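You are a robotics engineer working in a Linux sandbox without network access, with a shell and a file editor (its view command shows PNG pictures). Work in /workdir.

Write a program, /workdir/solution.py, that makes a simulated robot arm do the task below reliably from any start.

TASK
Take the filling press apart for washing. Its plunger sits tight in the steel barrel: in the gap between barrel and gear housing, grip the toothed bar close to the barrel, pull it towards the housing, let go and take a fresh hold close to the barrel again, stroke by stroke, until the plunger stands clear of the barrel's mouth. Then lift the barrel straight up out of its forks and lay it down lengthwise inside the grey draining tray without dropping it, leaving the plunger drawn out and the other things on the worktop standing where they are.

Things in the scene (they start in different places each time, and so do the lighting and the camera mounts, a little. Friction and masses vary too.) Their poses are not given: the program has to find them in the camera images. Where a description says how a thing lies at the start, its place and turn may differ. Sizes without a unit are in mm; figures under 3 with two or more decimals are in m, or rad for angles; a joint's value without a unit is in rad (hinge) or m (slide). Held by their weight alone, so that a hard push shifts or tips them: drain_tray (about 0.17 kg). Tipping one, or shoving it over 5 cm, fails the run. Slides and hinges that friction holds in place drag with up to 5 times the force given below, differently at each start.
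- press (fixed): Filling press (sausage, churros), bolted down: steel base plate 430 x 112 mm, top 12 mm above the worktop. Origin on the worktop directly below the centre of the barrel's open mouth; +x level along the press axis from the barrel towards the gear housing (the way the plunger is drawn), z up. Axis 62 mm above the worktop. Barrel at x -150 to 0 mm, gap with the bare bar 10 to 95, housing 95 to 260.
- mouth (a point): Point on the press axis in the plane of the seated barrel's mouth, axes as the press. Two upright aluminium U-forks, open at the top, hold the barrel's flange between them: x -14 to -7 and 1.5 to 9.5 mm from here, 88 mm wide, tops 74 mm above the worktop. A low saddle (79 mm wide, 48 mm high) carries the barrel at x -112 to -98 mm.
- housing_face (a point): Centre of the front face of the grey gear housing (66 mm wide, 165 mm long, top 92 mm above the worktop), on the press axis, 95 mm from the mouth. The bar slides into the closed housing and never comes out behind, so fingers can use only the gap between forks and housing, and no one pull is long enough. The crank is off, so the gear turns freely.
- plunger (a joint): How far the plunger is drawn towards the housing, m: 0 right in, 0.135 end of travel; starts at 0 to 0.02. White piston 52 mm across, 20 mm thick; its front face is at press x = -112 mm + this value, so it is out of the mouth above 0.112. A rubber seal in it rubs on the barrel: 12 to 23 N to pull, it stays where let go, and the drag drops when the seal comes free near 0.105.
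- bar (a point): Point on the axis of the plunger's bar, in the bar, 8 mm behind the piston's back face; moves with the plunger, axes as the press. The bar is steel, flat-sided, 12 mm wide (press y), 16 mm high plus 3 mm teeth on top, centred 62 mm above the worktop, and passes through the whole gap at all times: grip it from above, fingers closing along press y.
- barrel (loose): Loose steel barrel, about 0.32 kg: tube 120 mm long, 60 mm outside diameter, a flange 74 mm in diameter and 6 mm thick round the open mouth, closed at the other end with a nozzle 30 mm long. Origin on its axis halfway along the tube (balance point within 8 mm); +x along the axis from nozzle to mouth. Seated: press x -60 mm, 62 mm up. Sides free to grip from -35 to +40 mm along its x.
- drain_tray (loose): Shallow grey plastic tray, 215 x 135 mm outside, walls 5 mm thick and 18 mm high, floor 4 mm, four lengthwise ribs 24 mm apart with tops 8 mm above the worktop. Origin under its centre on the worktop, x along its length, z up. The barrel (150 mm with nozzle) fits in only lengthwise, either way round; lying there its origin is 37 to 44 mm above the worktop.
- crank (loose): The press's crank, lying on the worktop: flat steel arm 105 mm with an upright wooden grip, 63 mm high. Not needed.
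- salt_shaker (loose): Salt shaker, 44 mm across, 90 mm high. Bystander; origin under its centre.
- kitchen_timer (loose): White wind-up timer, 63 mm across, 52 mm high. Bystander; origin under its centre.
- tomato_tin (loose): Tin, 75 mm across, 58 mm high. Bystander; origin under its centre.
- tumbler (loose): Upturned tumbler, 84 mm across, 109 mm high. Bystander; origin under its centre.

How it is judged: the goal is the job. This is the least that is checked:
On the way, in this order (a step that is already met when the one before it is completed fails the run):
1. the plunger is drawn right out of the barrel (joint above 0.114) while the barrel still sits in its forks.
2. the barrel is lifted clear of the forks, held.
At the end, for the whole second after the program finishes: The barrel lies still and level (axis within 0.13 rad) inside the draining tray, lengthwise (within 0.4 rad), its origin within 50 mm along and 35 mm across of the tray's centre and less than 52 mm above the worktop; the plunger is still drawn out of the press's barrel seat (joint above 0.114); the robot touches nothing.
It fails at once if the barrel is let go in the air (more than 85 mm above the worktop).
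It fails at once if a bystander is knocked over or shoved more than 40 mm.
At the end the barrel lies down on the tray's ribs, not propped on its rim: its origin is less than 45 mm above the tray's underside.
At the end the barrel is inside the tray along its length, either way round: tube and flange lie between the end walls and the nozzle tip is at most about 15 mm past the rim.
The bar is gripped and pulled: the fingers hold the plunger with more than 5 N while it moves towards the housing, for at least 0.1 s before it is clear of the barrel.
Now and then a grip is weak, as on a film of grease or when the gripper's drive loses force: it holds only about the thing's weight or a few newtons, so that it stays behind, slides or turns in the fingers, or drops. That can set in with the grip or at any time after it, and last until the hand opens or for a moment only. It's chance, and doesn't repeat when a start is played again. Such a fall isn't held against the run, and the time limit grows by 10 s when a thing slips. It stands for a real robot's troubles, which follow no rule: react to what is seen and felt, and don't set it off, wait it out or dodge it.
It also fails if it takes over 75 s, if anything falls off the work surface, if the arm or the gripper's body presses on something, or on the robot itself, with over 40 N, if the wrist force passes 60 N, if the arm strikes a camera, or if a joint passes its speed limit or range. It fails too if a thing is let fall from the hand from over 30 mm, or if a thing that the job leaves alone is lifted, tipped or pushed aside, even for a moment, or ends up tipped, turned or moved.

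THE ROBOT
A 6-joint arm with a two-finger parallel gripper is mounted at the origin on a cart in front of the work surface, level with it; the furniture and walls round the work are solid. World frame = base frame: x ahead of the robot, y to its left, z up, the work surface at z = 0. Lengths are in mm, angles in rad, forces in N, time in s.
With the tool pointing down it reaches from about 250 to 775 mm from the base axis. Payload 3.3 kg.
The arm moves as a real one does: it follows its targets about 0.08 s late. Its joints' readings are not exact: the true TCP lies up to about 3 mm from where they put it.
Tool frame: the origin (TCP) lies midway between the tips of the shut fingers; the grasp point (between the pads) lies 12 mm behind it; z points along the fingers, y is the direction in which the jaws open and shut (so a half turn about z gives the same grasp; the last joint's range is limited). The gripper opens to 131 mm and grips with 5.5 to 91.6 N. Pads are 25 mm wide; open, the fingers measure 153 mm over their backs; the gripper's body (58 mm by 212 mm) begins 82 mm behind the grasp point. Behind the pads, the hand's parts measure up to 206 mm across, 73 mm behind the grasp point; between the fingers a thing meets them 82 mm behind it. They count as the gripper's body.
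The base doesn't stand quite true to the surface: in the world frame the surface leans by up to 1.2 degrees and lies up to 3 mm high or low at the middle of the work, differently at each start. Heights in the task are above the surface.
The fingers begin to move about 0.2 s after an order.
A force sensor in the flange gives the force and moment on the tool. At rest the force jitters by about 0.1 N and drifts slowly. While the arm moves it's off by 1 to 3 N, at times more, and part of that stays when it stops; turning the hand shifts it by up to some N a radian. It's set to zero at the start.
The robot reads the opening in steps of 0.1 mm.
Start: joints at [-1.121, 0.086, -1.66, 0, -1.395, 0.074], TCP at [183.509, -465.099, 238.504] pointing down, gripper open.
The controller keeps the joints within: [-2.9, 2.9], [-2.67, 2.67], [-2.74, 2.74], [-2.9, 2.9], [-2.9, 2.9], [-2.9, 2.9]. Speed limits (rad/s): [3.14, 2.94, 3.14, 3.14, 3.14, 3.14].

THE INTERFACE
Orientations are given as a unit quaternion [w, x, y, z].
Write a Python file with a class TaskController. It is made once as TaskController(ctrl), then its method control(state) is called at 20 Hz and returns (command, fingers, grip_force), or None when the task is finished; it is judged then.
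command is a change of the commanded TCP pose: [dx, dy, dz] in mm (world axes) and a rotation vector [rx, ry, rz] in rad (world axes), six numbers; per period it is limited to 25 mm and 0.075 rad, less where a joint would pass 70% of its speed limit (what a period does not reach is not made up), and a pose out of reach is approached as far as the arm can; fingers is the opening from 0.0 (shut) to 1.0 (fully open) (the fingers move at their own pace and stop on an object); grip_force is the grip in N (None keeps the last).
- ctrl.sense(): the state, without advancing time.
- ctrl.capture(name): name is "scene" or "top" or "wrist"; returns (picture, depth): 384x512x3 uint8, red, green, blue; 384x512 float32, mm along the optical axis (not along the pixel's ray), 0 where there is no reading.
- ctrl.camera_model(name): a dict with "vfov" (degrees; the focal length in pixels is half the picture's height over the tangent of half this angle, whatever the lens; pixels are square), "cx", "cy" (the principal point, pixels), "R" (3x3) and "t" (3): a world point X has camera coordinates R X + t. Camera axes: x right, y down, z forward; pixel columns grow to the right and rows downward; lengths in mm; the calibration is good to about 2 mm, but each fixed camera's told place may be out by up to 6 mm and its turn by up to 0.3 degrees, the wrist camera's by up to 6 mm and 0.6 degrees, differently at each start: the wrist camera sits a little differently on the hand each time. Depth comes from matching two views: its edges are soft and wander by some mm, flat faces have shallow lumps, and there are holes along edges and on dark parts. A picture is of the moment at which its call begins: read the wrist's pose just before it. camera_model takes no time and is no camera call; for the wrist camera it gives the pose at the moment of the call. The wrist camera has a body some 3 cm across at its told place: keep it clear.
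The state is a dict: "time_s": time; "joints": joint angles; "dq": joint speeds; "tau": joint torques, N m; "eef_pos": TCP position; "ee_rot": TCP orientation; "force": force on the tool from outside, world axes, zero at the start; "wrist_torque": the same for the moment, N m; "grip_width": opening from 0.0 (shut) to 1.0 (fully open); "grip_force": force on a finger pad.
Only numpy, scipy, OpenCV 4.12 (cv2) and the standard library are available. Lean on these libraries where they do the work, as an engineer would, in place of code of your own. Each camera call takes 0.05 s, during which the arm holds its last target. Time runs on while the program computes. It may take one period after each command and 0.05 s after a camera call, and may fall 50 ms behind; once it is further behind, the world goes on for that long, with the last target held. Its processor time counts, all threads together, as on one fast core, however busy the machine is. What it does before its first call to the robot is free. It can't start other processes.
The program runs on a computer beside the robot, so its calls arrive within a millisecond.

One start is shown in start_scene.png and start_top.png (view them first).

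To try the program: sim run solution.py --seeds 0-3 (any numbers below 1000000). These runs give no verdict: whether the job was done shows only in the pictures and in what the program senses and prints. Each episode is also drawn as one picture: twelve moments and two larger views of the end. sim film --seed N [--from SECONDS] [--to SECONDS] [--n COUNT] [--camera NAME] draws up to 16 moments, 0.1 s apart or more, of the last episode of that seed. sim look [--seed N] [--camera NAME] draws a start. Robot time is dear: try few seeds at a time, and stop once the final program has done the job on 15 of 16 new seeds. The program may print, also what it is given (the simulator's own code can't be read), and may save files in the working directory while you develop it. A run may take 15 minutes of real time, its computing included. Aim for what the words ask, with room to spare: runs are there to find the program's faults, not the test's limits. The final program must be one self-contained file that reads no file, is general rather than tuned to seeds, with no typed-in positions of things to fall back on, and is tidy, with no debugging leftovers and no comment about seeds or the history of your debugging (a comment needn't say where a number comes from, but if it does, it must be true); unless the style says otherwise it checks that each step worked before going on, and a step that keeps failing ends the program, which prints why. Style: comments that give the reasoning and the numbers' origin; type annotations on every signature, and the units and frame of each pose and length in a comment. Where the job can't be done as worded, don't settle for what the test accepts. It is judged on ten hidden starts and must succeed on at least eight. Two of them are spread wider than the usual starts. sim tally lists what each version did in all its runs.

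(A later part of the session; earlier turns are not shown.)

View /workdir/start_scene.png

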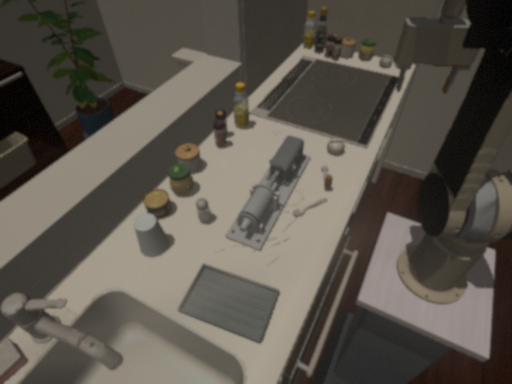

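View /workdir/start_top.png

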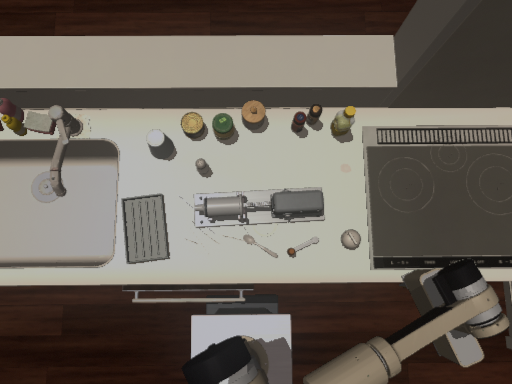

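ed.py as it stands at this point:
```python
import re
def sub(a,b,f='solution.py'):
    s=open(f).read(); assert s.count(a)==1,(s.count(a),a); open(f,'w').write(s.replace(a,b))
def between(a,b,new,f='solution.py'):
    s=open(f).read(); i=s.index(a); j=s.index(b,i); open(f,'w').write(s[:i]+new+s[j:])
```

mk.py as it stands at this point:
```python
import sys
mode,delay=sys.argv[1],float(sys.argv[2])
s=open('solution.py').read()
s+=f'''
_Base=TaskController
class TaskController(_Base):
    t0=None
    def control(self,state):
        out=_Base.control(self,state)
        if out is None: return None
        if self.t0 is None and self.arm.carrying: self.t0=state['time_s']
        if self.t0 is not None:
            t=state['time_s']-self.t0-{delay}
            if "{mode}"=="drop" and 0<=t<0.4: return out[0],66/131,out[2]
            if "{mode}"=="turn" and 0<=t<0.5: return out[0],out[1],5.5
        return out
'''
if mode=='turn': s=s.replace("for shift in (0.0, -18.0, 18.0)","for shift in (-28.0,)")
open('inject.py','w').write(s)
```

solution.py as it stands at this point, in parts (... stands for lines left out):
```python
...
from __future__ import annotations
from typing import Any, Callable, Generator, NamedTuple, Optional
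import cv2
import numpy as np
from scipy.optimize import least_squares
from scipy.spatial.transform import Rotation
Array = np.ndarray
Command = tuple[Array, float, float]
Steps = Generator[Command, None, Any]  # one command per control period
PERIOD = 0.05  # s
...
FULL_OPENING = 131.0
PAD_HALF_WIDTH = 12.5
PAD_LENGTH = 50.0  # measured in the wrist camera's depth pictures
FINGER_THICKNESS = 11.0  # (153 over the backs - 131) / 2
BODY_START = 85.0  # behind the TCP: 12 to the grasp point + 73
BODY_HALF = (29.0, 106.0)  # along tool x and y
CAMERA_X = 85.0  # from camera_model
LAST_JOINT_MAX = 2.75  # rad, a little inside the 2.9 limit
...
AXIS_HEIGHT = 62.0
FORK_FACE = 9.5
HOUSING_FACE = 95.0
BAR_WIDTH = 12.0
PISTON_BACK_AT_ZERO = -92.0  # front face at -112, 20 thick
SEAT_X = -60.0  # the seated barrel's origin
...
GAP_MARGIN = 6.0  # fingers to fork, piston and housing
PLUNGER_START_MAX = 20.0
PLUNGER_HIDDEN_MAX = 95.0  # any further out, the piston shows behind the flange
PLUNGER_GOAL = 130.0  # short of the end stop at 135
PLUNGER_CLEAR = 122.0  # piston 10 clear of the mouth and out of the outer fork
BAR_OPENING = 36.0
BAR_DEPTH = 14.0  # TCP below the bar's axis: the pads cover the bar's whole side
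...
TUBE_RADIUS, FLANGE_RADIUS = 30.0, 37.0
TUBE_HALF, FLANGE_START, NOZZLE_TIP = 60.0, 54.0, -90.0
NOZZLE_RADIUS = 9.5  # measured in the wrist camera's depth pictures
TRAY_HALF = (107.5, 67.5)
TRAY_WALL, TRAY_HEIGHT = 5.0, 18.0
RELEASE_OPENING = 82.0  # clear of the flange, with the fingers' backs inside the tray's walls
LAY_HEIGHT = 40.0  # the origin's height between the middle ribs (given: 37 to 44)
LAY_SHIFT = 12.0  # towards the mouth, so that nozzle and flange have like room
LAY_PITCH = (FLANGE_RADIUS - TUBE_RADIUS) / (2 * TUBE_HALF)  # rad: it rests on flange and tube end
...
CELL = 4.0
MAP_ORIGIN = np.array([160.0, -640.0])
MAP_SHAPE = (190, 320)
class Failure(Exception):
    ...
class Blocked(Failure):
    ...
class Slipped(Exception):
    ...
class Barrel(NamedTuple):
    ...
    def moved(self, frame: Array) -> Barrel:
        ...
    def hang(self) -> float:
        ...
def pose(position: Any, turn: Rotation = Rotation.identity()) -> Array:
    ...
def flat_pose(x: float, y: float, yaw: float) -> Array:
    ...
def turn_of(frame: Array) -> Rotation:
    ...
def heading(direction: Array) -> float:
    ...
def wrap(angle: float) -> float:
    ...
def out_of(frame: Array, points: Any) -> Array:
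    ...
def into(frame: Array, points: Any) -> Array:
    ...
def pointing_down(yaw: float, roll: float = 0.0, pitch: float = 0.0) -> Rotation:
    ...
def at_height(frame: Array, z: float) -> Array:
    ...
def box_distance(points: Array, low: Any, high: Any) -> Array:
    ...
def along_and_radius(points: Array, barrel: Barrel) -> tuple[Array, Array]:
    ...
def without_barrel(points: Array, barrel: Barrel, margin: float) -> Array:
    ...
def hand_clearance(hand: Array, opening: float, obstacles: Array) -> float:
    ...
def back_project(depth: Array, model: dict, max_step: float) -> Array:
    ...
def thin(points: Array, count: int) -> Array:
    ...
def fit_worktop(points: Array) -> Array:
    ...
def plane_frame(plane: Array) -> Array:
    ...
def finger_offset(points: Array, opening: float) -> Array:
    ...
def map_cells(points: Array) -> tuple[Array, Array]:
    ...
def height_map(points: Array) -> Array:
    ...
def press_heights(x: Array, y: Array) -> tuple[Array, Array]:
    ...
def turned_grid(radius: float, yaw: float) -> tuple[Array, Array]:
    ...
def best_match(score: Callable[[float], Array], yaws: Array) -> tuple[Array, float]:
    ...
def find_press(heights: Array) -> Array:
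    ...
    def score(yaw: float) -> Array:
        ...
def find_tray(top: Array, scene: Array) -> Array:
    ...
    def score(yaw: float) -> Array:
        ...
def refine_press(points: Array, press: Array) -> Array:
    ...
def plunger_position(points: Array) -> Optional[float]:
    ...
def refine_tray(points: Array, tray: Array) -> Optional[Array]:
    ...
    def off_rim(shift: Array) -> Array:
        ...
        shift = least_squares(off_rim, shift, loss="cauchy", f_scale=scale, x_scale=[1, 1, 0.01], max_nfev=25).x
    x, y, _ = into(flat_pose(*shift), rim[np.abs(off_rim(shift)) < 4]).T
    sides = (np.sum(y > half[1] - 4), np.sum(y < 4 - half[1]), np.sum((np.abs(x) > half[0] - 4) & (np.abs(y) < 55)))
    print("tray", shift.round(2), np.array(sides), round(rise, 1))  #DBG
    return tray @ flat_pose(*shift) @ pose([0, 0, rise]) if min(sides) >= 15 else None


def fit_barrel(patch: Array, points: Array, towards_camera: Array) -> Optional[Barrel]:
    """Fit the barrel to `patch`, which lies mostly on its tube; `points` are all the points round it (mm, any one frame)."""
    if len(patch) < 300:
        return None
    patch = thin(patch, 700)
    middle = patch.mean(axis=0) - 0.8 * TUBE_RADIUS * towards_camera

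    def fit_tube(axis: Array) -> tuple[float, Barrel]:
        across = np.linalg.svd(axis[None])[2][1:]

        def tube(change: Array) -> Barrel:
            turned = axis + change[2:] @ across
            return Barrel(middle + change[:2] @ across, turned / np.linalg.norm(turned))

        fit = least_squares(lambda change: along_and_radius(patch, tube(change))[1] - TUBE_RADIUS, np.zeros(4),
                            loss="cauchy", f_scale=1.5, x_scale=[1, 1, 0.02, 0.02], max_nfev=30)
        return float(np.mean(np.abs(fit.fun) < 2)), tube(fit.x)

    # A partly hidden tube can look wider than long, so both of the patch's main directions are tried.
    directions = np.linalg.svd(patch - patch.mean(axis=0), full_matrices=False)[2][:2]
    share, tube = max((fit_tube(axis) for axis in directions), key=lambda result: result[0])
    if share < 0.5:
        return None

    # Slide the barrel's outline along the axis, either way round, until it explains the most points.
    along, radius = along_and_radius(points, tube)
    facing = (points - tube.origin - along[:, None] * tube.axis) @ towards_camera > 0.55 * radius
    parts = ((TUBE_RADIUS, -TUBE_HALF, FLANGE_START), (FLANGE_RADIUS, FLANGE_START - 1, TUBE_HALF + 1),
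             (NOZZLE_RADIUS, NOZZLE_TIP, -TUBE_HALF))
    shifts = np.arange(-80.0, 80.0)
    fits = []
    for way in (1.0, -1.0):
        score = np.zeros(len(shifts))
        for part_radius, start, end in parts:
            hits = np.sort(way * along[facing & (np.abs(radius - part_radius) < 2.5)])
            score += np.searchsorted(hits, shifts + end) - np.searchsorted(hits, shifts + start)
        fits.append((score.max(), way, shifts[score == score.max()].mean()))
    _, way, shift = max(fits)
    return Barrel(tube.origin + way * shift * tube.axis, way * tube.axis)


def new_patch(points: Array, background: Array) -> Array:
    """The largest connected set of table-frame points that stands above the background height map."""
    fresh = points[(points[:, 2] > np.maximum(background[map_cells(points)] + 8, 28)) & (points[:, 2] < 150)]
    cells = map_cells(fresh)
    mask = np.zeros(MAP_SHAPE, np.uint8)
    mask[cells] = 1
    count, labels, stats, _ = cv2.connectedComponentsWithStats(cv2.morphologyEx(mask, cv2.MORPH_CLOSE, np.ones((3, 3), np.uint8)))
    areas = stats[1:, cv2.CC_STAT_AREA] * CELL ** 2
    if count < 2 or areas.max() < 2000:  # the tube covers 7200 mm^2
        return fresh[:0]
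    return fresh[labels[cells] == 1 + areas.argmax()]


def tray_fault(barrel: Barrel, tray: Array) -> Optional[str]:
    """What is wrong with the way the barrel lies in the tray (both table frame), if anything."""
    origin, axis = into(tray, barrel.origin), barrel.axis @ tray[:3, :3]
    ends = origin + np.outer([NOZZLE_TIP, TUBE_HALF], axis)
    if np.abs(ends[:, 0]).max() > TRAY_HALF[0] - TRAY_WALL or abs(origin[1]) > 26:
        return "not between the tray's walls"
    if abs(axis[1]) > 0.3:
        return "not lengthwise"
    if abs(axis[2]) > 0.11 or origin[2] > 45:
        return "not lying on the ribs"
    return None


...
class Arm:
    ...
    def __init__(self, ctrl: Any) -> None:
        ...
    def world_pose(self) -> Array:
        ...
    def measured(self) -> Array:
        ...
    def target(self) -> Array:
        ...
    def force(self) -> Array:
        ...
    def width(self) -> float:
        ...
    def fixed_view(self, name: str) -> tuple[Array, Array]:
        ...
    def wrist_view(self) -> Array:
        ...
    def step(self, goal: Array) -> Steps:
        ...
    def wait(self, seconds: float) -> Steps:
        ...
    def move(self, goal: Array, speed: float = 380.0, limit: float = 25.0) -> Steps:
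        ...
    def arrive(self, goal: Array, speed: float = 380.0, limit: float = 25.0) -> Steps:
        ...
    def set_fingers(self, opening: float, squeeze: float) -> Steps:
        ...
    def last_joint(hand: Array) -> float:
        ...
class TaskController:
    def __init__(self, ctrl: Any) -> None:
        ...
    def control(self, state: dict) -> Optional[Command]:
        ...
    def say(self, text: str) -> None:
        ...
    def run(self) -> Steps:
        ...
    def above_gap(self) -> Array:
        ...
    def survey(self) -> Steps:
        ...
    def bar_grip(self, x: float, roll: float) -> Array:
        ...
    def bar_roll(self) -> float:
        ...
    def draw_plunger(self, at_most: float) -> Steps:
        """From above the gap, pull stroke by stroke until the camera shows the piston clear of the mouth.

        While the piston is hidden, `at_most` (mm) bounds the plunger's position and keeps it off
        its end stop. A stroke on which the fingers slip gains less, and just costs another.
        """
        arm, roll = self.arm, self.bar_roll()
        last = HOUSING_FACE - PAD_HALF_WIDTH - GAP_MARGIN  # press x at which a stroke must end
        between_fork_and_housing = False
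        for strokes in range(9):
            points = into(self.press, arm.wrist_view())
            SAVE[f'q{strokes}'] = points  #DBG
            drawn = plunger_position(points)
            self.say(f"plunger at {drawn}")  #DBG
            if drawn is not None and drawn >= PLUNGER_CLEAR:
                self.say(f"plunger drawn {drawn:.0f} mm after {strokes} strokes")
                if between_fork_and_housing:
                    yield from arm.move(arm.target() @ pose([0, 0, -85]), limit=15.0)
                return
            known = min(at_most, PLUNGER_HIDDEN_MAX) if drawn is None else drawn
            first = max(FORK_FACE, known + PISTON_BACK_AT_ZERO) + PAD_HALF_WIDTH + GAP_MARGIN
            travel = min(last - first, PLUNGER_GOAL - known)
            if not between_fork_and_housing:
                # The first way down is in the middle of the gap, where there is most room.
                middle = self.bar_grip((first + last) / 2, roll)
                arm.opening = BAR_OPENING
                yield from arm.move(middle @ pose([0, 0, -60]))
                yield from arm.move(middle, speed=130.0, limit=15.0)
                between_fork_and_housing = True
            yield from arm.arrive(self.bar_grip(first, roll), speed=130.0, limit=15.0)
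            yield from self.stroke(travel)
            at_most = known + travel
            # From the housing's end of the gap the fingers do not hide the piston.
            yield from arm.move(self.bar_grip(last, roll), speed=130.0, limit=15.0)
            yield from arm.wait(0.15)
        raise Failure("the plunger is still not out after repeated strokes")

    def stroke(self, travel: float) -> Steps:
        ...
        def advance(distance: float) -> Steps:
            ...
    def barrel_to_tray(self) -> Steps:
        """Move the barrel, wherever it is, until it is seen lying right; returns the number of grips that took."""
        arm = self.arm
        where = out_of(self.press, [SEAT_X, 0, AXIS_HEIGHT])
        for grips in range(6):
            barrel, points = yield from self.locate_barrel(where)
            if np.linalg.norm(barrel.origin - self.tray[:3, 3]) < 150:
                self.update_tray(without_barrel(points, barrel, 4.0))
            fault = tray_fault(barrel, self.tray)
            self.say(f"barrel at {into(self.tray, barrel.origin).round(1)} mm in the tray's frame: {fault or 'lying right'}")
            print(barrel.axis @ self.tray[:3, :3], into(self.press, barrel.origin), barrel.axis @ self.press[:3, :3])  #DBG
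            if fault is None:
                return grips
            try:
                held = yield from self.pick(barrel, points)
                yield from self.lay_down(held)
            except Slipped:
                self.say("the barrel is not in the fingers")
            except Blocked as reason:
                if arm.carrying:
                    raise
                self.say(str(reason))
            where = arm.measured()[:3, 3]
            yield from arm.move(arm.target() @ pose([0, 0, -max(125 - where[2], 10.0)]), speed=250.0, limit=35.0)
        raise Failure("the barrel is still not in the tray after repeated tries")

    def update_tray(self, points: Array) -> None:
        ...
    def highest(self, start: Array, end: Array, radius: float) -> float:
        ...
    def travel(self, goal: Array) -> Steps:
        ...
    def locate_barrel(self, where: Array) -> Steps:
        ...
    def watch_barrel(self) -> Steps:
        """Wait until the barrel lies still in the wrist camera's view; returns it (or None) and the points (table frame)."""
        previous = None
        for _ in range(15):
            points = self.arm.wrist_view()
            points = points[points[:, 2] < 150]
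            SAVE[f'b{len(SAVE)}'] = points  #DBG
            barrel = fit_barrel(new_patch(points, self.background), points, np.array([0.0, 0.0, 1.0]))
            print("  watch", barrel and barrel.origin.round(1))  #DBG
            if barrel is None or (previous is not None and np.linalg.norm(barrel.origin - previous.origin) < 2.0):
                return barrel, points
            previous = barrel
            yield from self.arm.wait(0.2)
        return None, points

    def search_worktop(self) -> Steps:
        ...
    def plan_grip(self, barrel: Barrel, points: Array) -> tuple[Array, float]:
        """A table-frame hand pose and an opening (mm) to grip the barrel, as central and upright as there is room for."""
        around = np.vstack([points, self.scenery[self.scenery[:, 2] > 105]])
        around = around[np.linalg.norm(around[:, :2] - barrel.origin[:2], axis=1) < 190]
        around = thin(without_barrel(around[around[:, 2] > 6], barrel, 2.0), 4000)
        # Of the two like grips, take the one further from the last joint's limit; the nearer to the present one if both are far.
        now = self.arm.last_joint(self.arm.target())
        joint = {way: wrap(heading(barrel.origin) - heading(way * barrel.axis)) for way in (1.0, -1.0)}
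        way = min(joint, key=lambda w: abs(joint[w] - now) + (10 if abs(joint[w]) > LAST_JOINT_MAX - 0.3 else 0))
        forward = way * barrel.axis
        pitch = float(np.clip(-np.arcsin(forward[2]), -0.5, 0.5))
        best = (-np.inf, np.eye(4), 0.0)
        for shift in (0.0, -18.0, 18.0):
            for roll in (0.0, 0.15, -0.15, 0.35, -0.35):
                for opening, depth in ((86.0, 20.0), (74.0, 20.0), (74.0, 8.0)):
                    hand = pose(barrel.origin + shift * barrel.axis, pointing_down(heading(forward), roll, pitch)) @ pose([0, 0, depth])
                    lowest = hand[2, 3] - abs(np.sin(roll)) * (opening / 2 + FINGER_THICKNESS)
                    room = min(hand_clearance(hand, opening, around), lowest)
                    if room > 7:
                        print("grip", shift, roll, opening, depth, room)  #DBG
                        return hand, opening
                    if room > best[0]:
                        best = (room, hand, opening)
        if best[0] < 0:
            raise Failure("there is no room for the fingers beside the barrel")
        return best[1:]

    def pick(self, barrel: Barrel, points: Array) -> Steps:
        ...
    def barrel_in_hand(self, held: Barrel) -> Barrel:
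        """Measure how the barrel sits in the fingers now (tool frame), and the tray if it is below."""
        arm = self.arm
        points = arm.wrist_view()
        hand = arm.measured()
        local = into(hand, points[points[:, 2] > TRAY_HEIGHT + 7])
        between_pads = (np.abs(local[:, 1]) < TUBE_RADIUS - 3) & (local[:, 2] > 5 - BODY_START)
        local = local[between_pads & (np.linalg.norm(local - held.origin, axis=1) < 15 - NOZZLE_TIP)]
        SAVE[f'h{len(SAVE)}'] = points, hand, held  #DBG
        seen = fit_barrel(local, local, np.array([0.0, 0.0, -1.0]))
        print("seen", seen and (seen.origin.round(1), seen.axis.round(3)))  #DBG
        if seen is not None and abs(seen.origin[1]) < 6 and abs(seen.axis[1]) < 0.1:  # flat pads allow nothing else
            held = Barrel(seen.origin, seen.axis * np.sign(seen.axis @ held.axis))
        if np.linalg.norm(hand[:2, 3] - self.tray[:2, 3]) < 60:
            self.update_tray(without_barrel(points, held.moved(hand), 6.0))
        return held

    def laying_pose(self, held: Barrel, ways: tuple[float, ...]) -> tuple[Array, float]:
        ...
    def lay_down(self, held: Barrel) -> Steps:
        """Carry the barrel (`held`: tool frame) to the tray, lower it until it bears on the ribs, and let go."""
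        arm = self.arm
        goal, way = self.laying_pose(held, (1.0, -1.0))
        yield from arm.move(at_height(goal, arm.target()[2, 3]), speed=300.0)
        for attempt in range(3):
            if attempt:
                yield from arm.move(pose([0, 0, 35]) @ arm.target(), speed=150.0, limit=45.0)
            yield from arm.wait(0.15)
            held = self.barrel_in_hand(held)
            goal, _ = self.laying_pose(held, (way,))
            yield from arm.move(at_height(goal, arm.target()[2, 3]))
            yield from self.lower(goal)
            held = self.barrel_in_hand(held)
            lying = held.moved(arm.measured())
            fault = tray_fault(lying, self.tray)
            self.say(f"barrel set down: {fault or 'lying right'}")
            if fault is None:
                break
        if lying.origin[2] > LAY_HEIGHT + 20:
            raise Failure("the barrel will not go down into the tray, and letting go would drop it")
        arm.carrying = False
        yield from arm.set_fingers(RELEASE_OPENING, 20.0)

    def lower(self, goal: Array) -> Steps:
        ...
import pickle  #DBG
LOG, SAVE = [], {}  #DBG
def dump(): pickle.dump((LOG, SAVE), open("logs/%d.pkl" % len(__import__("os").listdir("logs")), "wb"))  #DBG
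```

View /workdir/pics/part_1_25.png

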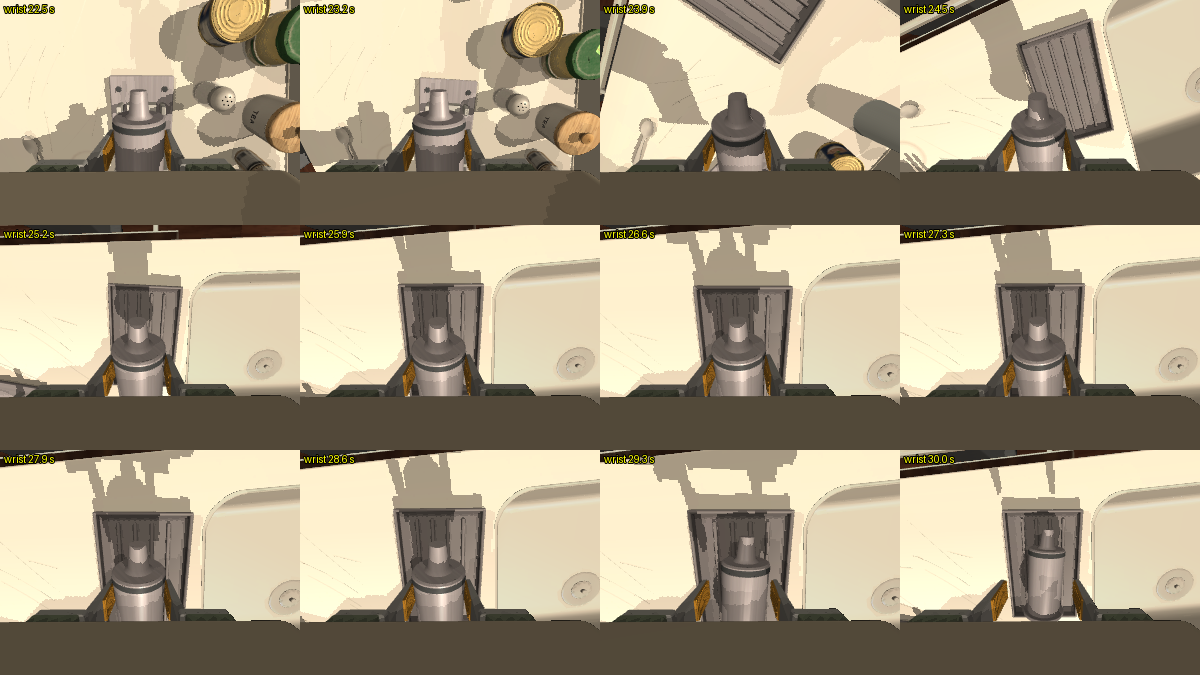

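```bash
cd /workdir; python3 - <<'E'
from ed import *
between('def fit_barrel','def new_patch','''def off_outline(along: Array, radius: Array) -> Array:
    """Distance (mm) from the barrel's surface of points given along and out from its axis; arrays of any shape."""
    distances = []
    for part_radius, start, end in ((TUBE_RADIUS, -TUBE_HALF, TUBE_HALF), (FLANGE_RADIUS, FLANGE_START, TUBE_HALF),
                                    (NOZZLE_RADIUS, NOZZLE_TIP, 0.0)):
        past, out = np.maximum(start - along, along - end), radius - part_radius
        distances.append(np.hypot(np.maximum(past, 0), np.maximum(out, 0)) + np.minimum(np.maximum(past, out), 0))
    return np.abs(np.min(distances, axis=0))


def fit_tube(patch: Array, guess: Barrel) -> Barrel:
    """The axis of an endless tube through `patch` (mm), with its origin abreast of the patch's middle."""
    across = np.linalg.svd(guess.axis[None])[2][1:]

    def tube(change: Array) -> Barrel:
        turned = guess.axis + change[2:] @ across
        return Barrel(guess.origin + change[:2] @ across, turned / np.linalg.norm(turned))

    found = tube(least_squares(lambda change: along_and_radius(patch, tube(change))[1] - TUBE_RADIUS, np.zeros(4),
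                               loss="cauchy", f_scale=1.0, x_scale=[1, 1, 0.02, 0.02], max_nfev=30).x)
    return Barrel(found.origin + along_and_radius(patch, found)[0].mean() * found.axis, found.axis)


def fit_barrel(patch: Array, points: Array, guesses: list[Barrel]) -> Optional[Barrel]:
    """Fit the barrel to `patch`, which lies mostly on it; `points` may show more of it (mm, any one frame)."""
    patch = thin(patch, 600)
    points = thin(points[np.linalg.norm(points - patch.mean(axis=0), axis=1) < 140], 8000)
    shifts = np.arange(-80.0, 80.0, 1.5)
    best_share, best = 0.6, None
    for guess in guesses:
        tube = fit_tube(patch, guess)
        # Slide the outline along the axis, either way round, until it explains the most points.
        along, radius = along_and_radius(points, tube)
        near = thin(np.flatnonzero(radius < FLANGE_RADIUS + 2), 800)
        fits = []
        for way in (1.0, -1.0):
            misfit = np.minimum(off_outline(way * along[near] - shifts[:, None], radius[near]), 3.0).sum(axis=1)
            fits.append((misfit.min(), way, shifts[misfit.argmin()]))
        _, way, shift = min(fits)
        barrel = Barrel(tube.origin + way * shift * tube.axis, way * tube.axis)
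        share = np.mean(off_outline(*along_and_radius(patch, barrel)) < 2.5)
        print("   fit", round(share, 2), np.round(fits).tolist())  #DBG
        if share > best_share:
            best_share, best = share, barrel
        if share > 0.88:
            break
    return best


def find_barrel(points: Array, background: Array) -> Optional[Barrel]:
    """The barrel among table-frame points seen from above, given the height map of everything else."""
    patch = new_patch(points, background)
    if len(patch) < 300:
        return None
    middle = patch.mean(axis=0)
    # A partly hidden tube can look wider than long, so both of the patch's main directions are tried.
    directions = np.linalg.svd(thin(patch, 600) - middle, full_matrices=False)[2][:2]
    on_top = points[points[:, 2] > middle[2] - 22]  # leaves out whatever it rests on
    return fit_barrel(patch, on_top, [Barrel(middle - [0, 0, 0.8 * TUBE_RADIUS], axis) for axis in directions])


''')
sub("fit_barrel(new_patch(points, self.background), points, np.array([0.0, 0.0, 1.0]))","find_barrel(points, self.background)")
sub('''        seen = fit_barrel(local, local, np.array([0.0, 0.0, -1.0]))
''','''        # In a weak grip it turns about the line between the pads.
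        pivot = pose([0, 0, held.origin[2]])
        turns = [pivot @ pose([0, 0, 0], Rotation.from_euler("y", angle)) @ np.linalg.inv(pivot) for angle in (0, 0.4, -0.4, 0.8, -0.8)]
        seen = fit_barrel(local, local, [held.moved(turn) for turn in turns]) if len(local) > 300 else None
''')
sub("((86.0, 20.0), (74.0, 20.0), (74.0, 8.0))","((86.0, 20.0), (74.0, 20.0), (80.0, 14.0), (74.0, 8.0))")
sub("SAVE[f'b{len(SAVE)}'] = points  #DBG","SAVE[f'b{len(SAVE)}'] = points.astype('f2'), self.background  #DBG")
sub("SAVE[f'h{len(SAVE)}'] = points, hand, held","SAVE[f'h{len(SAVE)}'] = points.astype('f2'), hand, held")
sub("SAVE[f'q{strokes}'] = points ","SAVE[f'q{strokes}'] = points.astype('f2') ")
E
sed -i 's/"for shift in (-28.0,)"/f"for shift in ({sys.argv[3]},)"/' mk.py
f(){ python3 mk.py $1 $2 $4; echo "=== $1 $2"; sim run inject.py --seeds $3 | grep -v "^    \[" | awk '/^seed|peaks/{print} /plunger drawn/{p=1} p&&!/^seed/{print}'; }; f turn 1.3 25 -28.0; f turn 1.3 26 24.0; f drop 1.25 27
```

```text
=== turn 1.3
seed 25: ran (32.02 s, 1.12 s of it while the program computed)
  peaks (forces smoothed over 0.04 s; joint_speed as a share of its limit): {'wrist_N': 20.75, 'joint_speed': 0.57}
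     17.7 s  plunger drawn 123 mm after 3 strokes
       fit 0.94 [[739.0, 1.0, 13.0], [931.0, -1.0, -8.0]]
      watch [570.2 -19.9  62.5]
       fit 0.95 [[731.0, 1.0, 13.0], [926.0, -1.0, -6.0]]
      watch [570.1 -20.1  62.5]
     19.6 s  barrel at [ 157.2 -332.4   62.5] mm in the tray's frame: not between the tray's walls
    grip -28.0 0.0 74.0 8.0 7.132543159252788
       fit 0.97 [[518.0, 1.0, 44.0], [844.0, -1.0, -44.0]]
    seen (array([-28.1,  -0.2,  -9.2]), array([-1.   ,  0.003, -0.005]))
     23.1 s  barrel lifted
       fit 0.42 [[1984.0, 1.0, 22.0], [1903.0, -1.0, -52.0]]
       fit 0.95 [[673.0, 1.0, 54.0], [999.0, -1.0, -54.0]]
    seen (array([-24.4,  -0.1,   6.2]), array([-0.898,  0.007,  0.439]))
    tray [ 1.71  0.08 -0.05] [512 431 418] 0.7
    touched down 1.7 mm above the ribs, 5.0 N
       fit 0.92 [[665.0, 1.0, 54.0], [1002.0, -1.0, -53.0]]
    seen (array([-25.3,  -0.3,   5.9]), array([-0.907, -0.001,  0.42 ]))
    tray [-0.73 -1.64  0.  ] [392 390 689] -0.5
     28.3 s  barrel set down: lying right
       fit 0.98 [[525.0, 1.0, 7.0], [702.0, -1.0, -2.0]]
      watch [439.4 317.7  41.6]
       fit 0.98 [[548.0, 1.0, 7.0], [714.0, -1.0, -2.0]]
      watch [439.3 317.9  41.6]
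    tray [0.9  2.95 0.01] [528 526 598] 0.8
     30.7 s  barrel at [12.7  0.  40.6] mm in the tray's frame: lying right
     30.7 s  done
seed 25 drawn, picture: /workdir/pics/film_35_25.png
1 run
=== turn 1.3
seed 26: ran (34.37 s, 1.52 s of it while the program computed)
  peaks (forces smoothed over 0.04 s; joint_speed as a share of its limit): {'wrist_N': 22.22, 'joint_speed': 0.72}
     18.2 s  plunger drawn 129 mm after 3 strokes
       fit 0.95 [[926.0, 1.0, 13.0], [1111.0, -1.0, -6.0]]
      watch [600.5 -39.3  62.2]
       fit 0.95 [[1107.0, 1.0, -8.0], [935.0, -1.0, 12.0]]
      watch [600.8 -38.1  62.2]
     20.0 s  barrel at [ -46.6 -280.9   62.2] mm in the tray's frame: not between the tray's walls
    grip 24.0 0.0 86.0 20.0 8.245128419825313
       fit 0.99 [[454.0, 1.0, 18.0], [593.0, -1.0, -14.0]]
    seen (array([24. , -0.1, -8.6]), array([-1.   , -0.01 , -0.004]))
     24.0 s  barrel lifted
       fit 1.0 [[373.0, 1.0, -11.0], [626.0, -1.0, 13.0]]
    seen (array([10.1,  0. , 12.2]), array([-0.668, -0.011, -0.744]))
    tray [-2.53 -1.68 -0.03] [730 635 521] -0.2
    touched down 1.0 mm above the ribs, 6.7 N
       fit 1.0 [[370.0, 1.0, -11.0], [621.0, -1.0, 12.0]]
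    seen (array([10.3, -0.1, 12.2]), array([-0.673, -0.011, -0.739]))
    tray [-0.24 -1.42 -0.  ] [795 714 421] 0.4
     29.2 s  barrel set down: lying right
    resync [ 7.03322791 12.83175233 21.33258802]
       fit 0.99 [[543.0, 1.0, 6.0], [743.0, -1.0, -0.0]]
      watch [565.8 240.9  39.8]
       fit 1.0 [[558.0, 1.0, 6.0], [750.0, -1.0, 1.0]]
      watch [565.6 241.   39.9]
    tray [0.41 0.95 0.  ] [551 526 608] -0.7
     33.0 s  barrel at [-10.9   0.2  40.4] mm in the tray's frame: lying right
     33.0 s  done
seed 26 drawn, picture: /workdir/pics/film_36_26.png
1 run
=== drop 1.25
seed 27: ran (38.74 s, 1.19 s of it while the program computed)
  peaks (forces smoothed over 0.04 s; joint_speed as a share of its limit): {'wrist_N': 22.65, 'joint_speed': 0.58}
     17.9 s  plunger drawn 128 mm after 3 strokes
       fit 0.95 [[736.0, 1.0, 13.0], [918.0, -1.0, -10.0]]
      watch [572.1   7.4  62.6]
       fit 0.95 [[828.0, 1.0, 13.0], [1006.0, -1.0, -10.0]]
      watch [572.3   7.6  62.7]
     19.7 s  barrel at [ -36.9 -287.4   62.7] mm in the tray's frame: not between the tray's walls
    grip 0.0 0.0 86.0 20.0 22.689004011239117
       fit 0.98 [[458.0, 1.0, 36.0], [707.0, -1.0, -35.0]]
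    seen (array([  0.2,  -0.1, -21.3]), array([-1.   , -0.006, -0.002]))
     23.3 s  barrel lifted
     24.4 s  the barrel is not in the fingers
       fit 0.99 [[569.0, 1.0, 6.0], [768.0, -1.0, -2.0]]
      watch [514.8 189.6  35.3]
       fit 0.99 [[586.0, 1.0, 6.0], [785.0, -1.0, -2.0]]
      watch [514.8 189.5  35.3]
       fit 0.99 [[550.0, 1.0, 7.0], [705.0, -1.0, -0.0]]
      watch [513.7 189.   34.7]
       fit 0.99 [[540.0, 1.0, 6.0], [720.0, -1.0, -0.0]]
      watch [515.1 189.3  34.6]
    tray [ 0.96  3.32 -0.01] [534 252 253] 1.5
     26.8 s  barrel at [ -62.  -102.2   33.1] mm in the tray's frame: not between the tray's walls
    grip 0.0 0.15 74.0 8.0 11.888597503943698
       fit 0.98 [[477.0, 1.0, 31.0], [708.0, -1.0, -30.0]]
    seen (array([ 2.1, -0. , -9.8]), array([-1.   ,  0.003, -0.001]))
     30.1 s  barrel lifted
       fit 0.99 [[492.0, 1.0, 31.0], [718.0, -1.0, -32.0]]
    seen (array([ 2.2, -0.1, -9.8]), array([-1.   ,  0.002, -0.001]))
    tray [-0.9   1.44 -0.  ] [470 465 379] 0.0
    touched down 1.7 mm above the ribs, 5.3 N
       fit 0.98 [[460.0, 1.0, 31.0], [691.0, -1.0, -26.0]]
    seen (array([ 1.7,  0. , -9.8]), array([-1.   ,  0.002, -0.015]))
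    tray [ 0.5  -0.04  0.  ] [488 475 448] 0.2
     32.8 s  barrel set down: lying right
       fit 0.99 [[552.0, 1.0, 7.0], [710.0, -1.0, -0.0]]
      watch [544.  299.2  41.8]
       fit 0.99 [[551.0, 1.0, 6.0], [727.0, -1.0, -0.0]]
      watch [545.  299.3  41.7]
    tray [-1.46 -0.75 -0.  ] [568 514 573] -0.4
     35.2 s  barrel at [-12.2   0.6  40.4] mm in the tray's frame: lying right
    room 91.91717216381579
     37.4 s  plunger at 127.75033186800786
     37.4 s  plunger drawn 128 mm after 0 strokes
     37.4 s  done
seed 27 drawn, picture: /workdir/pics/film_37_27.png
1 run
```

```bash
cd /workdir; python3 - <<'E'
from ed import *
sub('''        yield from arm.move(at_height(goal, arm.target()[2, 3]), speed=300.0)
''','''        yield from arm.arrive(at_height(goal, arm.target()[2, 3]), speed=300.0)
''')
sub('''                yield from arm.move(pose([0, 0, 35]) @ arm.target(), speed=150.0, limit=45.0)
            yield from arm.wait(0.15)
''','''                yield from arm.arrive(pose([0, 0, 35]) @ arm.target(), speed=150.0, limit=45.0)
''')
sub('''            yield from arm.move(at_height(goal, arm.target()[2, 3]))
            yield from self.lower''','''            yield from arm.arrive(at_height(goal, arm.target()[2, 3]))
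            yield from self.lower''')
sub('''return "not between the tray's walls"''','''return "not inside the tray"''')
sub('''mm in the tray's frame: {fault''','''mm (tray frame): {fault''')
sub("            # Camera 25","            # Camera 25") if False else None
E
cp solution.py debug_version.py; grep -v '#DBG' debug_version.py > solution.py; rm -rf logs/*; cat solution.py | sed -n '395,800p'; awk 'length>130' solution.py | wc -l; python3 -m pyflakes solution.py
```

```bash
cd /workdir; python3 mk.py drop 1.0; cat >> inject.py <<'E'
    hide=1
    def watch_barrel(self):
        b,p=yield from _Base.watch_barrel(self)
        if self.t0 is not None and self.hide:
            self.hide=0; self.say("forced search"); return None,p
        return b,p
E
sim run inject.py --seeds 28-29
```

```text
        fits = []
        for way in (1.0, -1.0):
            misfit = np.minimum(off_outline(way * along[near] - shifts[:, None], radius[near]), 3.0).sum(axis=1)
            fits.append((misfit.min(), way, shifts[misfit.argmin()]))
        _, way, shift = min(fits)
        barrel = Barrel(tube.origin + way * shift * tube.axis, way * tube.axis)
        share = np.mean(off_outline(*along_and_radius(patch, barrel)) < 2.5)
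        if share > best_share:
            best_share, best = share, barrel
        if share > 0.88:
            break
    return best


def find_barrel(points: Array, background: Array) -> Optional[Barrel]:
    """The barrel among table-frame points seen from above, given the height map of everything else."""
    patch = new_patch(points, background)
    if len(patch) < 300:
        return None
    middle = patch.mean(axis=0)
    # A partly hidden tube can look wider than long, so both of the patch's main directions are tried.
    directions = np.linalg.svd(thin(patch, 600) - middle, full_matrices=False)[2][:2]
    on_top = points[points[:, 2] > middle[2] - 22]  # leaves out whatever it rests on
    return fit_barrel(patch, on_top, [Barrel(middle - [0, 0, 0.8 * TUBE_RADIUS], axis) for axis in directions])


def new_patch(points: Array, background: Array) -> Array:
    """The largest connected set of table-frame points that stands above the background height map."""
    fresh = points[(points[:, 2] > np.maximum(background[map_cells(points)] + 8, 28)) & (points[:, 2] < 150)]
    cells = map_cells(fresh)
    mask = np.zeros(MAP_SHAPE, np.uint8)
    mask[cells] = 1
    count, labels, stats, _ = cv2.connectedComponentsWithStats(cv2.morphologyEx(mask, cv2.MORPH_CLOSE, np.ones((3, 3), np.uint8)))
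    areas = stats[1:, cv2.CC_STAT_AREA] * CELL ** 2
    if count < 2 or areas.max() < 2000:  # the tube covers 7200 mm^2
        return fresh[:0]
    return fresh[labels[cells] == 1 + areas.argmax()]


def tray_fault(barrel: Barrel, tray: Array) -> Optional[str]:
    """What is wrong with the way the barrel lies in the tray (both table frame), if anything."""
    origin, axis = into(tray, barrel.origin), barrel.axis @ tray[:3, :3]
    ends = origin + np.outer([NOZZLE_TIP, TUBE_HALF], axis)
    if np.abs(ends[:, 0]).max() > TRAY_HALF[0] - TRAY_WALL or abs(origin[1]) > 26:
        return "not inside the tray"
    if abs(axis[1]) > 0.3:
        return "not lengthwise"
    if abs(axis[2]) > 0.11 or origin[2] > 45:
        return "not lying on the ribs"
    return None


# ---------------------------------------------------------------- arm

class Arm:
    """Motion and sensing. Poses passed in and out are tool poses in the table frame."""

    def __init__(self, ctrl: Any) -> None:
        self.ctrl = ctrl
        self.state = ctrl.sense()
        self.table = np.eye(4)  # table frame in the world
        self.camera_fix = np.eye(4)  # tool frame: corrects the wrist camera's points
        self.sent = self.world_pose()  # the commanded tool pose, world frame
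        self.opening = FULL_OPENING  # commanded, mm
        self.squeeze = 20.0  # commanded, N
        self.carrying = False

    def world_pose(self) -> Array:
        return pose(self.state["eef_pos"], Rotation.from_quat(np.roll(self.state["ee_rot"], -1)))

    def measured(self) -> Array:
        return np.linalg.inv(self.table) @ self.world_pose()

    def target(self) -> Array:
        return np.linalg.inv(self.table) @ self.sent

    def force(self) -> Array:
        """Force on the tool (N, table frame). Its offset wanders, so only changes are used."""
        return self.state["force"] @ self.table[:3, :3]

    def width(self) -> float:
        return self.state["grip_width"] * FULL_OPENING

    def fixed_view(self, name: str) -> tuple[Array, Array]:
        """The worktop's plane in the world by a fixed camera, and its points over the work (mm), levelled onto that plane."""
        points = back_project(self.ctrl.capture(name)[1], self.ctrl.camera_model(name), 45.0)
        plane = fit_worktop(points)
        points = into(plane_frame(plane), points)
        return plane, points[box_distance(points, [250, -620, -50], [900, 620, 260]) < 0]

    def wrist_view(self) -> Array:
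        """Table-frame points (mm) from the wrist camera."""
        self.state = self.ctrl.sense()
        model = self.ctrl.camera_model("wrist")
        points = back_project(self.ctrl.capture("wrist")[1], model, 15.0)
        return out_of(self.measured() @ self.camera_fix @ np.linalg.inv(self.world_pose()), points)

    def step(self, goal: Array) -> Steps:
        """Command a nearby pose for one period."""
        world = self.table @ goal
        change = np.r_[world[:3, 3] - self.sent[:3, 3], (turn_of(world) * turn_of(self.sent).inv()).as_rotvec()]
        self.sent = world
        yield change, self.opening / FULL_OPENING, self.squeeze
        if self.carrying and self.width() < 1.5 * TUBE_RADIUS:
            self.carrying = False
            raise Slipped

    def wait(self, seconds: float) -> Steps:
        for _ in range(round(seconds / PERIOD)):
            yield from self.step(self.target())

    def move(self, goal: Array, speed: float = 380.0, limit: float = 25.0) -> Steps:
        """Move in a straight line at up to `speed` (mm/s); stop and fail if the force changes by `limit`."""
        start, rest = self.target(), self.force()
        shift = goal[:3, 3] - start[:3, 3]
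        # Turning about the vertical is done apart from tilting, and the way round that keeps the last joint in range.
        spin = self.last_joint(start) - self.last_joint(goal) + wrap(heading(goal[:, 3]) - heading(start[:, 3]))
        tilt = (turn_of(start).inv() * Rotation.from_euler("z", -spin) * turn_of(goal)).as_rotvec()
        length = float(np.linalg.norm(shift))
        # A smoothstep peaks at 1.5 times its mean speed and at an acceleration of 6 length / time^2.
        duration = max(1.5 * length / speed, 1.5 * (abs(spin) + np.linalg.norm(tilt)) / 1.3, np.sqrt(6 * length / 1500))
        for u in np.linspace(0, 1, int(duration / PERIOD) + 2)[1:]:
            s = u * u * (3 - 2 * u)
            turn = Rotation.from_euler("z", s * spin) * turn_of(start) * Rotation.from_rotvec(s * tilt)
            yield from self.step(pose(start[:3, 3] + s * shift, turn))
            if np.linalg.norm(self.force() - rest) > limit:
                yield from self.step(self.measured())
                raise Blocked(f"the hand met something at {self.measured()[:3, 3].round()} mm")

    def arrive(self, goal: Array, speed: float = 380.0, limit: float = 25.0) -> Steps:
        """Move, come to rest, and make up any motion that the controller left out."""
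        for _ in range(3):
            yield from self.move(goal, speed, limit)
            yield from self.wait(0.2)
            for _ in range(14):
                yield from self.wait(PERIOD)
                error = np.linalg.inv(goal) @ self.measured()
                if np.linalg.norm(error[:3, 3]) < 2.0 and turn_of(error).magnitude() < 0.015 and np.abs(self.state["dq"]).max() < 0.02:
                    return
            self.sent = self.world_pose()
        raise Failure(f"the arm cannot reach {goal[:3, 3].round()} mm")

    def set_fingers(self, opening: float, squeeze: float) -> Steps:
        """Order an opening (mm) and wait until the fingers stand still."""
        self.opening, self.squeeze = opening, squeeze
        yield from self.wait(0.3)  # they start 0.2 s after the order
        for _ in range(30):
            before = self.width()
            yield from self.wait(PERIOD)
            if abs(self.width() - before) < 0.5:
                return

    @staticmethod
    def last_joint(hand: Array) -> float:
        """The last joint's angle for a hand that points down: the arm's bearing less the hand's heading."""
        return wrap(heading(hand[:, 3]) - heading(hand[:, 0]))


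# ---------------------------------------------------------------- task

class TaskController:
    def __init__(self, ctrl: Any) -> None:
        cv2.setNumThreads(1)
        self.arm = Arm(ctrl)
        self.press = np.eye(4)  # table frame
        self.tray = np.eye(4)  # table frame
        self.scenery = np.empty((0, 3))  # table-frame points of everything but the barrel
        self.background = np.zeros(MAP_SHAPE, np.float32)  # their height map, widened
        self.steps = self.run()

    def control(self, state: dict) -> Optional[Command]:
        self.arm.state = state
        try:
            return next(self.steps, None)
        except Failure as reason:
            self.say(f"stopped: {reason}")
            return None

    def say(self, text: str) -> None:
        print(f"{self.arm.state['time_s']:5.1f} s  {text}")

    def run(self) -> Steps:
        yield from self.survey()
        yield from self.draw_plunger(PLUNGER_START_MAX)
        attempts = yield from self.barrel_to_tray()
        if attempts > 1:  # a falling barrel may have knocked the loose plunger back
            yield from self.travel(self.above_gap())
            yield from self.draw_plunger(PLUNGER_HIDDEN_MAX)
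        self.say("done")

    # -- finding things

    def above_gap(self) -> Array:
        """Table-frame hand pose that puts the camera straight above the gap's middle, on the barrel's side."""
        return self.press @ pose([(FORK_FACE + HOUSING_FACE) / 2 + CAMERA_X, 0, 165], pointing_down(np.pi))

    def survey(self) -> Steps:
        """Find press and tray from above, calibrate the wrist camera, then measure the press closely."""
        arm = self.arm
        top_plane, top = arm.fixed_view("top")
        scene_plane, scene = arm.fixed_view("scene")
        arm.table = plane_frame((top_plane + scene_plane) / 2)
        arm.camera_fix = pose(finger_offset(into(arm.measured(), arm.wrist_view()), arm.width()))
        top = top[np.linalg.norm(top - out_of(arm.measured(), [0, 0, -60]), axis=1) > 140]  # not the hand itself
        heights = height_map(top)
        self.press, self.tray = find_press(heights), find_tray(heights, height_map(scene))
        if abs(arm.last_joint(self.above_gap())) > LAST_JOINT_MAX:
            raise Failure("the press is turned beyond the wrist's range")

        arm.opening = BAR_OPENING
        yield from arm.move(at_height(self.above_gap(), 215))  # over the bottles, which are up to 200 high
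        yield from arm.arrive(self.above_gap())
        # The fixed cameras' tilt is the better known: turn the wrist camera's points about the
        # pads, where they are already right, until its worktop is level too.
        slopes = fit_worktop(arm.wrist_view()) * [1, 1, 0]
        hand, pads = turn_of(arm.measured()), np.array([0, 0, -PAD_LENGTH / 2])
        level = hand.inv() * turn_of(plane_frame(slopes)).inv() * hand
        arm.camera_fix = pose(pads - level.apply(pads), level) @ arm.camera_fix
        points = arm.wrist_view()
        # Heights come from the wrist camera, which now agrees with the fingers.
        rise = fit_worktop(points) @ [*self.press[:2, 3], 1]
        arm.table = arm.table @ pose([0, 0, rise])
        rough, self.press = self.press, refine_press(points - [0, 0, rise], self.press)

        # What the top camera was out by at the press, it is out by all round it.
        shift = self.press[:3, 3] - rough[:3, 3]
        self.tray = pose(shift) @ self.tray
        seated = Barrel(out_of(self.press, [SEAT_X, 0, AXIS_HEIGHT]), self.press[:3, 0])
        drawn_piston = out_of(self.press, np.mgrid[2:44:4, -26:27:4, 88:89].reshape(3, -1).T)
        self.scenery = np.vstack([without_barrel(top[top[:, 2] > 8] + shift, seated, 8.0), drawn_piston])
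        self.background = cv2.dilate(height_map(self.scenery), np.ones((5, 5), np.uint8))
        self.say(f"press at {self.press[:2, 3].round()} mm, tray at {self.tray[:2, 3].round()} mm")

    # -- the plunger

    def bar_grip(self, x: float, roll: float) -> Array:
        """Table-frame hand pose that grips the bar at press x (mm)."""
        return self.press @ pose([x, 0, AXIS_HEIGHT], pointing_down(np.pi, roll)) @ pose([0, 0, BAR_DEPTH])

    def bar_roll(self) -> float:
        """The least roll about the bar that keeps the hand's wide body away from tall things beside the press."""
        tall = self.scenery[self.scenery[:, 2] > 105]
        tall = tall[np.linalg.norm(tall[:, :2] - self.press[:2, 3], axis=1) < 280]
        room = {roll: min(hand_clearance(self.bar_grip(x, roll), BAR_OPENING, tall) for x in (28, 52, 76))
                for roll in (0.0, 0.06, -0.06, 0.12, -0.12, 0.18, -0.18)}
        roll = max(room, key=lambda r: min(room[r], 12.0))
        if room[roll] < 2:
            raise Failure("something tall stands too close to the bar for the hand")
        return roll

    def draw_plunger(self, at_most: float) -> Steps:
        """From above the gap, pull stroke by stroke until the camera shows the piston clear of the mouth.

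        While the piston is hidden, `at_most` (mm) bounds the plunger's position and keeps it off
        its end stop. A stroke on which the fingers slip gains less, and just costs another.
        """
        arm, roll = self.arm, self.bar_roll()
        last = HOUSING_FACE - PAD_HALF_WIDTH - GAP_MARGIN  # press x at which a stroke must end
        between_fork_and_housing = False
        for strokes in range(9):
            points = into(self.press, arm.wrist_view())
            drawn = plunger_position(points)
            if drawn is not None and drawn >= PLUNGER_CLEAR:
                self.say(f"plunger drawn {drawn:.0f} mm after {strokes} strokes")
                if between_fork_and_housing:
                    yield from arm.move(arm.target() @ pose([0, 0, -85]), limit=15.0)
                return
            known = min(at_most, PLUNGER_HIDDEN_MAX) if drawn is None else drawn
            first = max(FORK_FACE, known + PISTON_BACK_AT_ZERO) + PAD_HALF_WIDTH + GAP_MARGIN
            travel = min(last - first, PLUNGER_GOAL - known)
            if not between_fork_and_housing:
                # The first way down is in the middle of the gap, where there is most room.
                middle = self.bar_grip((first + last) / 2, roll)
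                arm.opening = BAR_OPENING
                yield from arm.move(middle @ pose([0, 0, -60]))
                yield from arm.move(middle, speed=130.0, limit=15.0)
                between_fork_and_housing = True
            yield from arm.arrive(self.bar_grip(first, roll), speed=130.0, limit=15.0)
            yield from self.stroke(travel)
            at_most = known + travel
            # From the housing's end of the gap the fingers do not hide the piston.
            yield from arm.move(self.bar_grip(last, roll), speed=130.0, limit=15.0)
            yield from arm.wait(0.15)
        raise Failure("the plunger is still not out after repeated strokes")

    def stroke(self, travel: float) -> Steps:
        """Grip the bar, pull it `travel` (mm) towards the housing, and let go."""
        arm, axis = self.arm, self.press[:3, 0]
        rest = arm.force()

        def advance(distance: float) -> Steps:
            # Give way across the bar. The gain (mm per N and period) is low, as the arm follows late and would ring.
            load = arm.force() - rest
            across = load - (load @ axis) * axis
            yield from arm.step(pose(distance * axis + np.clip(0.012 * across, -0.5, 0.5)) @ arm.target())

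        # Close slowly and lightly at first: if the bar is off centre, one finger strikes it before the other.
        arm.squeeze = 12.0
        for arm.opening in np.arange(BAR_WIDTH + 7, BAR_WIDTH - 7, -1.5):
            yield from advance(0.0)
        arm.opening, arm.squeeze = 0.0, 75.0  # several times the seal's 23 N
        for _ in range(6):
            yield from advance(0.0)
        if abs(arm.width() - BAR_WIDTH) > 5:
            raise Failure(f"the fingers closed to {arm.width():.0f} mm, not on the bar")
        left, pace, pull, peak = travel, 0.0, 0.0, 0.0
        # Up to 64 mm/s, easing in and out, and slower the harder the pull: at a jam it must stay under the wrist's 60 N.
        while left > 0 and pull < 42:
            pace = min(pace + 0.5, 3.2, np.sqrt(0.8 * left), 0.1 * (46 - pull), left)
            yield from advance(pace)
            left -= pace
            pull = -(arm.force() - rest) @ axis
            peak = max(peak, pull)
        for _ in range(3):
            yield from advance(0.0)
        self.say(f"stroke of {travel - left:.0f} mm, pulling up to {peak:.0f} N")
        # Unload the arm before letting go, so that it does not spring towards the housing.
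        for _ in range(4):
            yield from advance(float(np.clip(0.06 * (arm.force() - rest) @ axis, -2, 0)))
        yield from arm.set_fingers(BAR_OPENING, 30.0)

    # -- the barrel

    def barrel_to_tray(self) -> Steps:
        """Move the barrel, wherever it is, until it is seen lying right; returns the number of grips that took."""
        arm = self.arm
        where = out_of(self.press, [SEAT_X, 0, AXIS_HEIGHT])
        for grips in range(6):
            barrel, points = yield from self.locate_barrel(where)
            if np.linalg.norm(barrel.origin - self.tray[:3, 3]) < 150:
                self.update_tray(without_barrel(points, barrel, 4.0))
            fault = tray_fault(barrel, self.tray)
            self.say(f"barrel at {into(self.tray, barrel.origin).round(1)} mm (tray frame): {fault or 'lying right'}")
            if fault is None:
                return grips
            try:
                held = yield from self.pick(barrel, points)
                yield from self.lay_down(held)
            except Slipped:
                self.say("the barrel is not in the fingers")
            except Blocked as reason:
                if arm.carrying:
                    raise
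                self.say(str(reason))
            where = arm.measured()[:3, 3]
            yield from arm.move(arm.target() @ pose([0, 0, -max(125 - where[2], 10.0)]), speed=250.0, limit=35.0)
        raise Failure("the barrel is still not in the tray after repeated tries")

    def update_tray(self, points: Array) -> None:
        tray = refine_tray(points, self.tray)
        if tray is not None:
            self.tray = tray

    def highest(self, start: Array, end: Array, radius: float) -> float:
        """Greatest height (mm) of the scenery within `radius` of the line between two table-frame points."""
        line = (end - start)[:2]
        offset = self.scenery[:, :2] - start[:2]
        share = np.clip(offset @ line / (line @ line + 1e-6), 0, 1)
        return float(self.scenery[np.linalg.norm(offset - share[:, None] * line, axis=1) < radius, 2].max(initial=0.0))

    def travel(self, goal: Array) -> Steps:
        """Bring the empty hand to a table-frame pose, higher on the way if something tall is in it."""
        arm = self.arm
        start = arm.target()
        safe = max(self.highest(start[:3, 3], goal[:3, 3], 70.0), self.highest(start[:3, 3], goal[:3, 3], 120.0) - BODY_START) + 20
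        if safe > start[2, 3]:
            yield from arm.move(at_height(start, safe))
        if safe > goal[2, 3]:
            yield from arm.move(at_height(goal, safe))
        yield from arm.arrive(goal)

    def locate_barrel(self, where: Array) -> Steps:
        """Look for the barrel near a table-frame point, then all over; returns it and the points round it (table frame)."""
        arm = self.arm
        arm.opening = 90.0
        for _ in range(4):
            # The hand hides the picture's lower part, so the spot is put halfway between fingers and camera.
            yaw = heading(where) - np.clip(arm.last_joint(arm.target()), -2.4, 2.4)
            yield from self.travel(pose([*where[:2], 190], pointing_down(yaw)) @ pose([-CAMERA_X / 2, 0, 0]))
            barrel, points = yield from self.watch_barrel()
            if barrel is None:
                where = yield from self.search_worktop()
            elif np.linalg.norm(barrel.origin[:2] - where[:2]) > 45:
                where = barrel.origin  # off centre, so part of it may be hidden
            else:
                return barrel, points
        raise Failure("the barrel cannot be found lying still on the worktop")

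    def watch_barrel(self) -> Steps:
        """Wait until the barrel lies still in the wrist camera's view; returns it (or None) and the points (table frame)."""
        previous = None
        for _ in range(15):
            points = self.arm.wrist_view()
            points = points[points[:, 2] < 150]
            barrel = find_barrel(points, self.background)
            if barrel is None or (previous is not None and np.linalg.norm(barrel.origin - previous.origin) < 2.0):
                return barrel, points
            previous = barrel
            yield from self.arm.wait(0.2)
        return None, points

    def search_worktop(self) -> Steps:
        """Draw the arm back out of the top camera's way; returns the barrel's rough table-frame position (mm)."""
        arm = self.arm
        bearing = heading(arm.target()[:, 3])
        for swing in (0.0, -0.7):
4
```

```text
seed 28: ran (43.88 s, 1.33 s of it while the program computed)
  peaks (forces smoothed over 0.04 s; joint_speed as a share of its limit): {'wrist_N': 19.61, 'joint_speed': 0.58}
  printed:
      5.2 s  press at [ 513. -125.] mm, tray at [501. 227.] mm
      9.3 s  stroke of 48 mm, pulling up to 9 N
     13.1 s  stroke of 48 mm, pulling up to 10 N
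     16.6 s  stroke of 26 mm, pulling up to 8 N
     17.7 s  plunger drawn 131 mm after 3 strokes
     19.6 s  barrel at [ -28.8 -292.5   62.1] mm (tray frame): not inside the tray
     23.3 s  barrel lifted
     24.1 s  the barrel is not in the fingers
     25.6 s  forced search
     28.3 s  barrel at [ -30.6 -275.9   57.9] mm (tray frame): not inside the tray
     33.1 s  barrel lifted
     37.9 s  barrel set down: lying right
     40.3 s  barrel at [-13.6  -0.3  40.3] mm (tray frame): lying right
     42.5 s  plunger drawn 130 mm after 0 strokes
     42.5 s  done
seed 29: ran (44.85 s, 1.6 s of it while the program computed)
  peaks (forces smoothed over 0.04 s; joint_speed as a share of its limit): {'wrist_N': 24.22, 'joint_speed': 0.53}
  printed:
      5.5 s  press at [ 570. -101.] mm, tray at [406. 251.] mm
      9.6 s  stroke of 48 mm, pulling up to 15 N
     13.4 s  stroke of 48 mm, pulling up to 16 N
     17.1 s  stroke of 35 mm, pulling up to 17 N
     18.3 s  plunger drawn 123 mm after 3 strokes
     20.1 s  barrel at [  99.1 -328.    62.4] mm (tray frame): not inside the tray
     23.8 s  barrel lifted
     24.6 s  the barrel is not in the fingers
     26.1 s  forced search
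     29.1 s  barrel at [ 103.4 -312.3   58.2] mm (tray frame): not inside the tray
     33.9 s  barrel lifted
     38.8 s  barrel set down: lying right
     41.1 s  barrel at [-12.4  -0.2  40.2] mm (tray frame): lying right
     43.5 s  plunger drawn 122 mm after 0 strokes
     43.5 s  done
seed 28 drawn, picture: /workdir/pics/film_39_28.png
seed 29 drawn, picture: /workdir/pics/film_39_29.png
2 run
```

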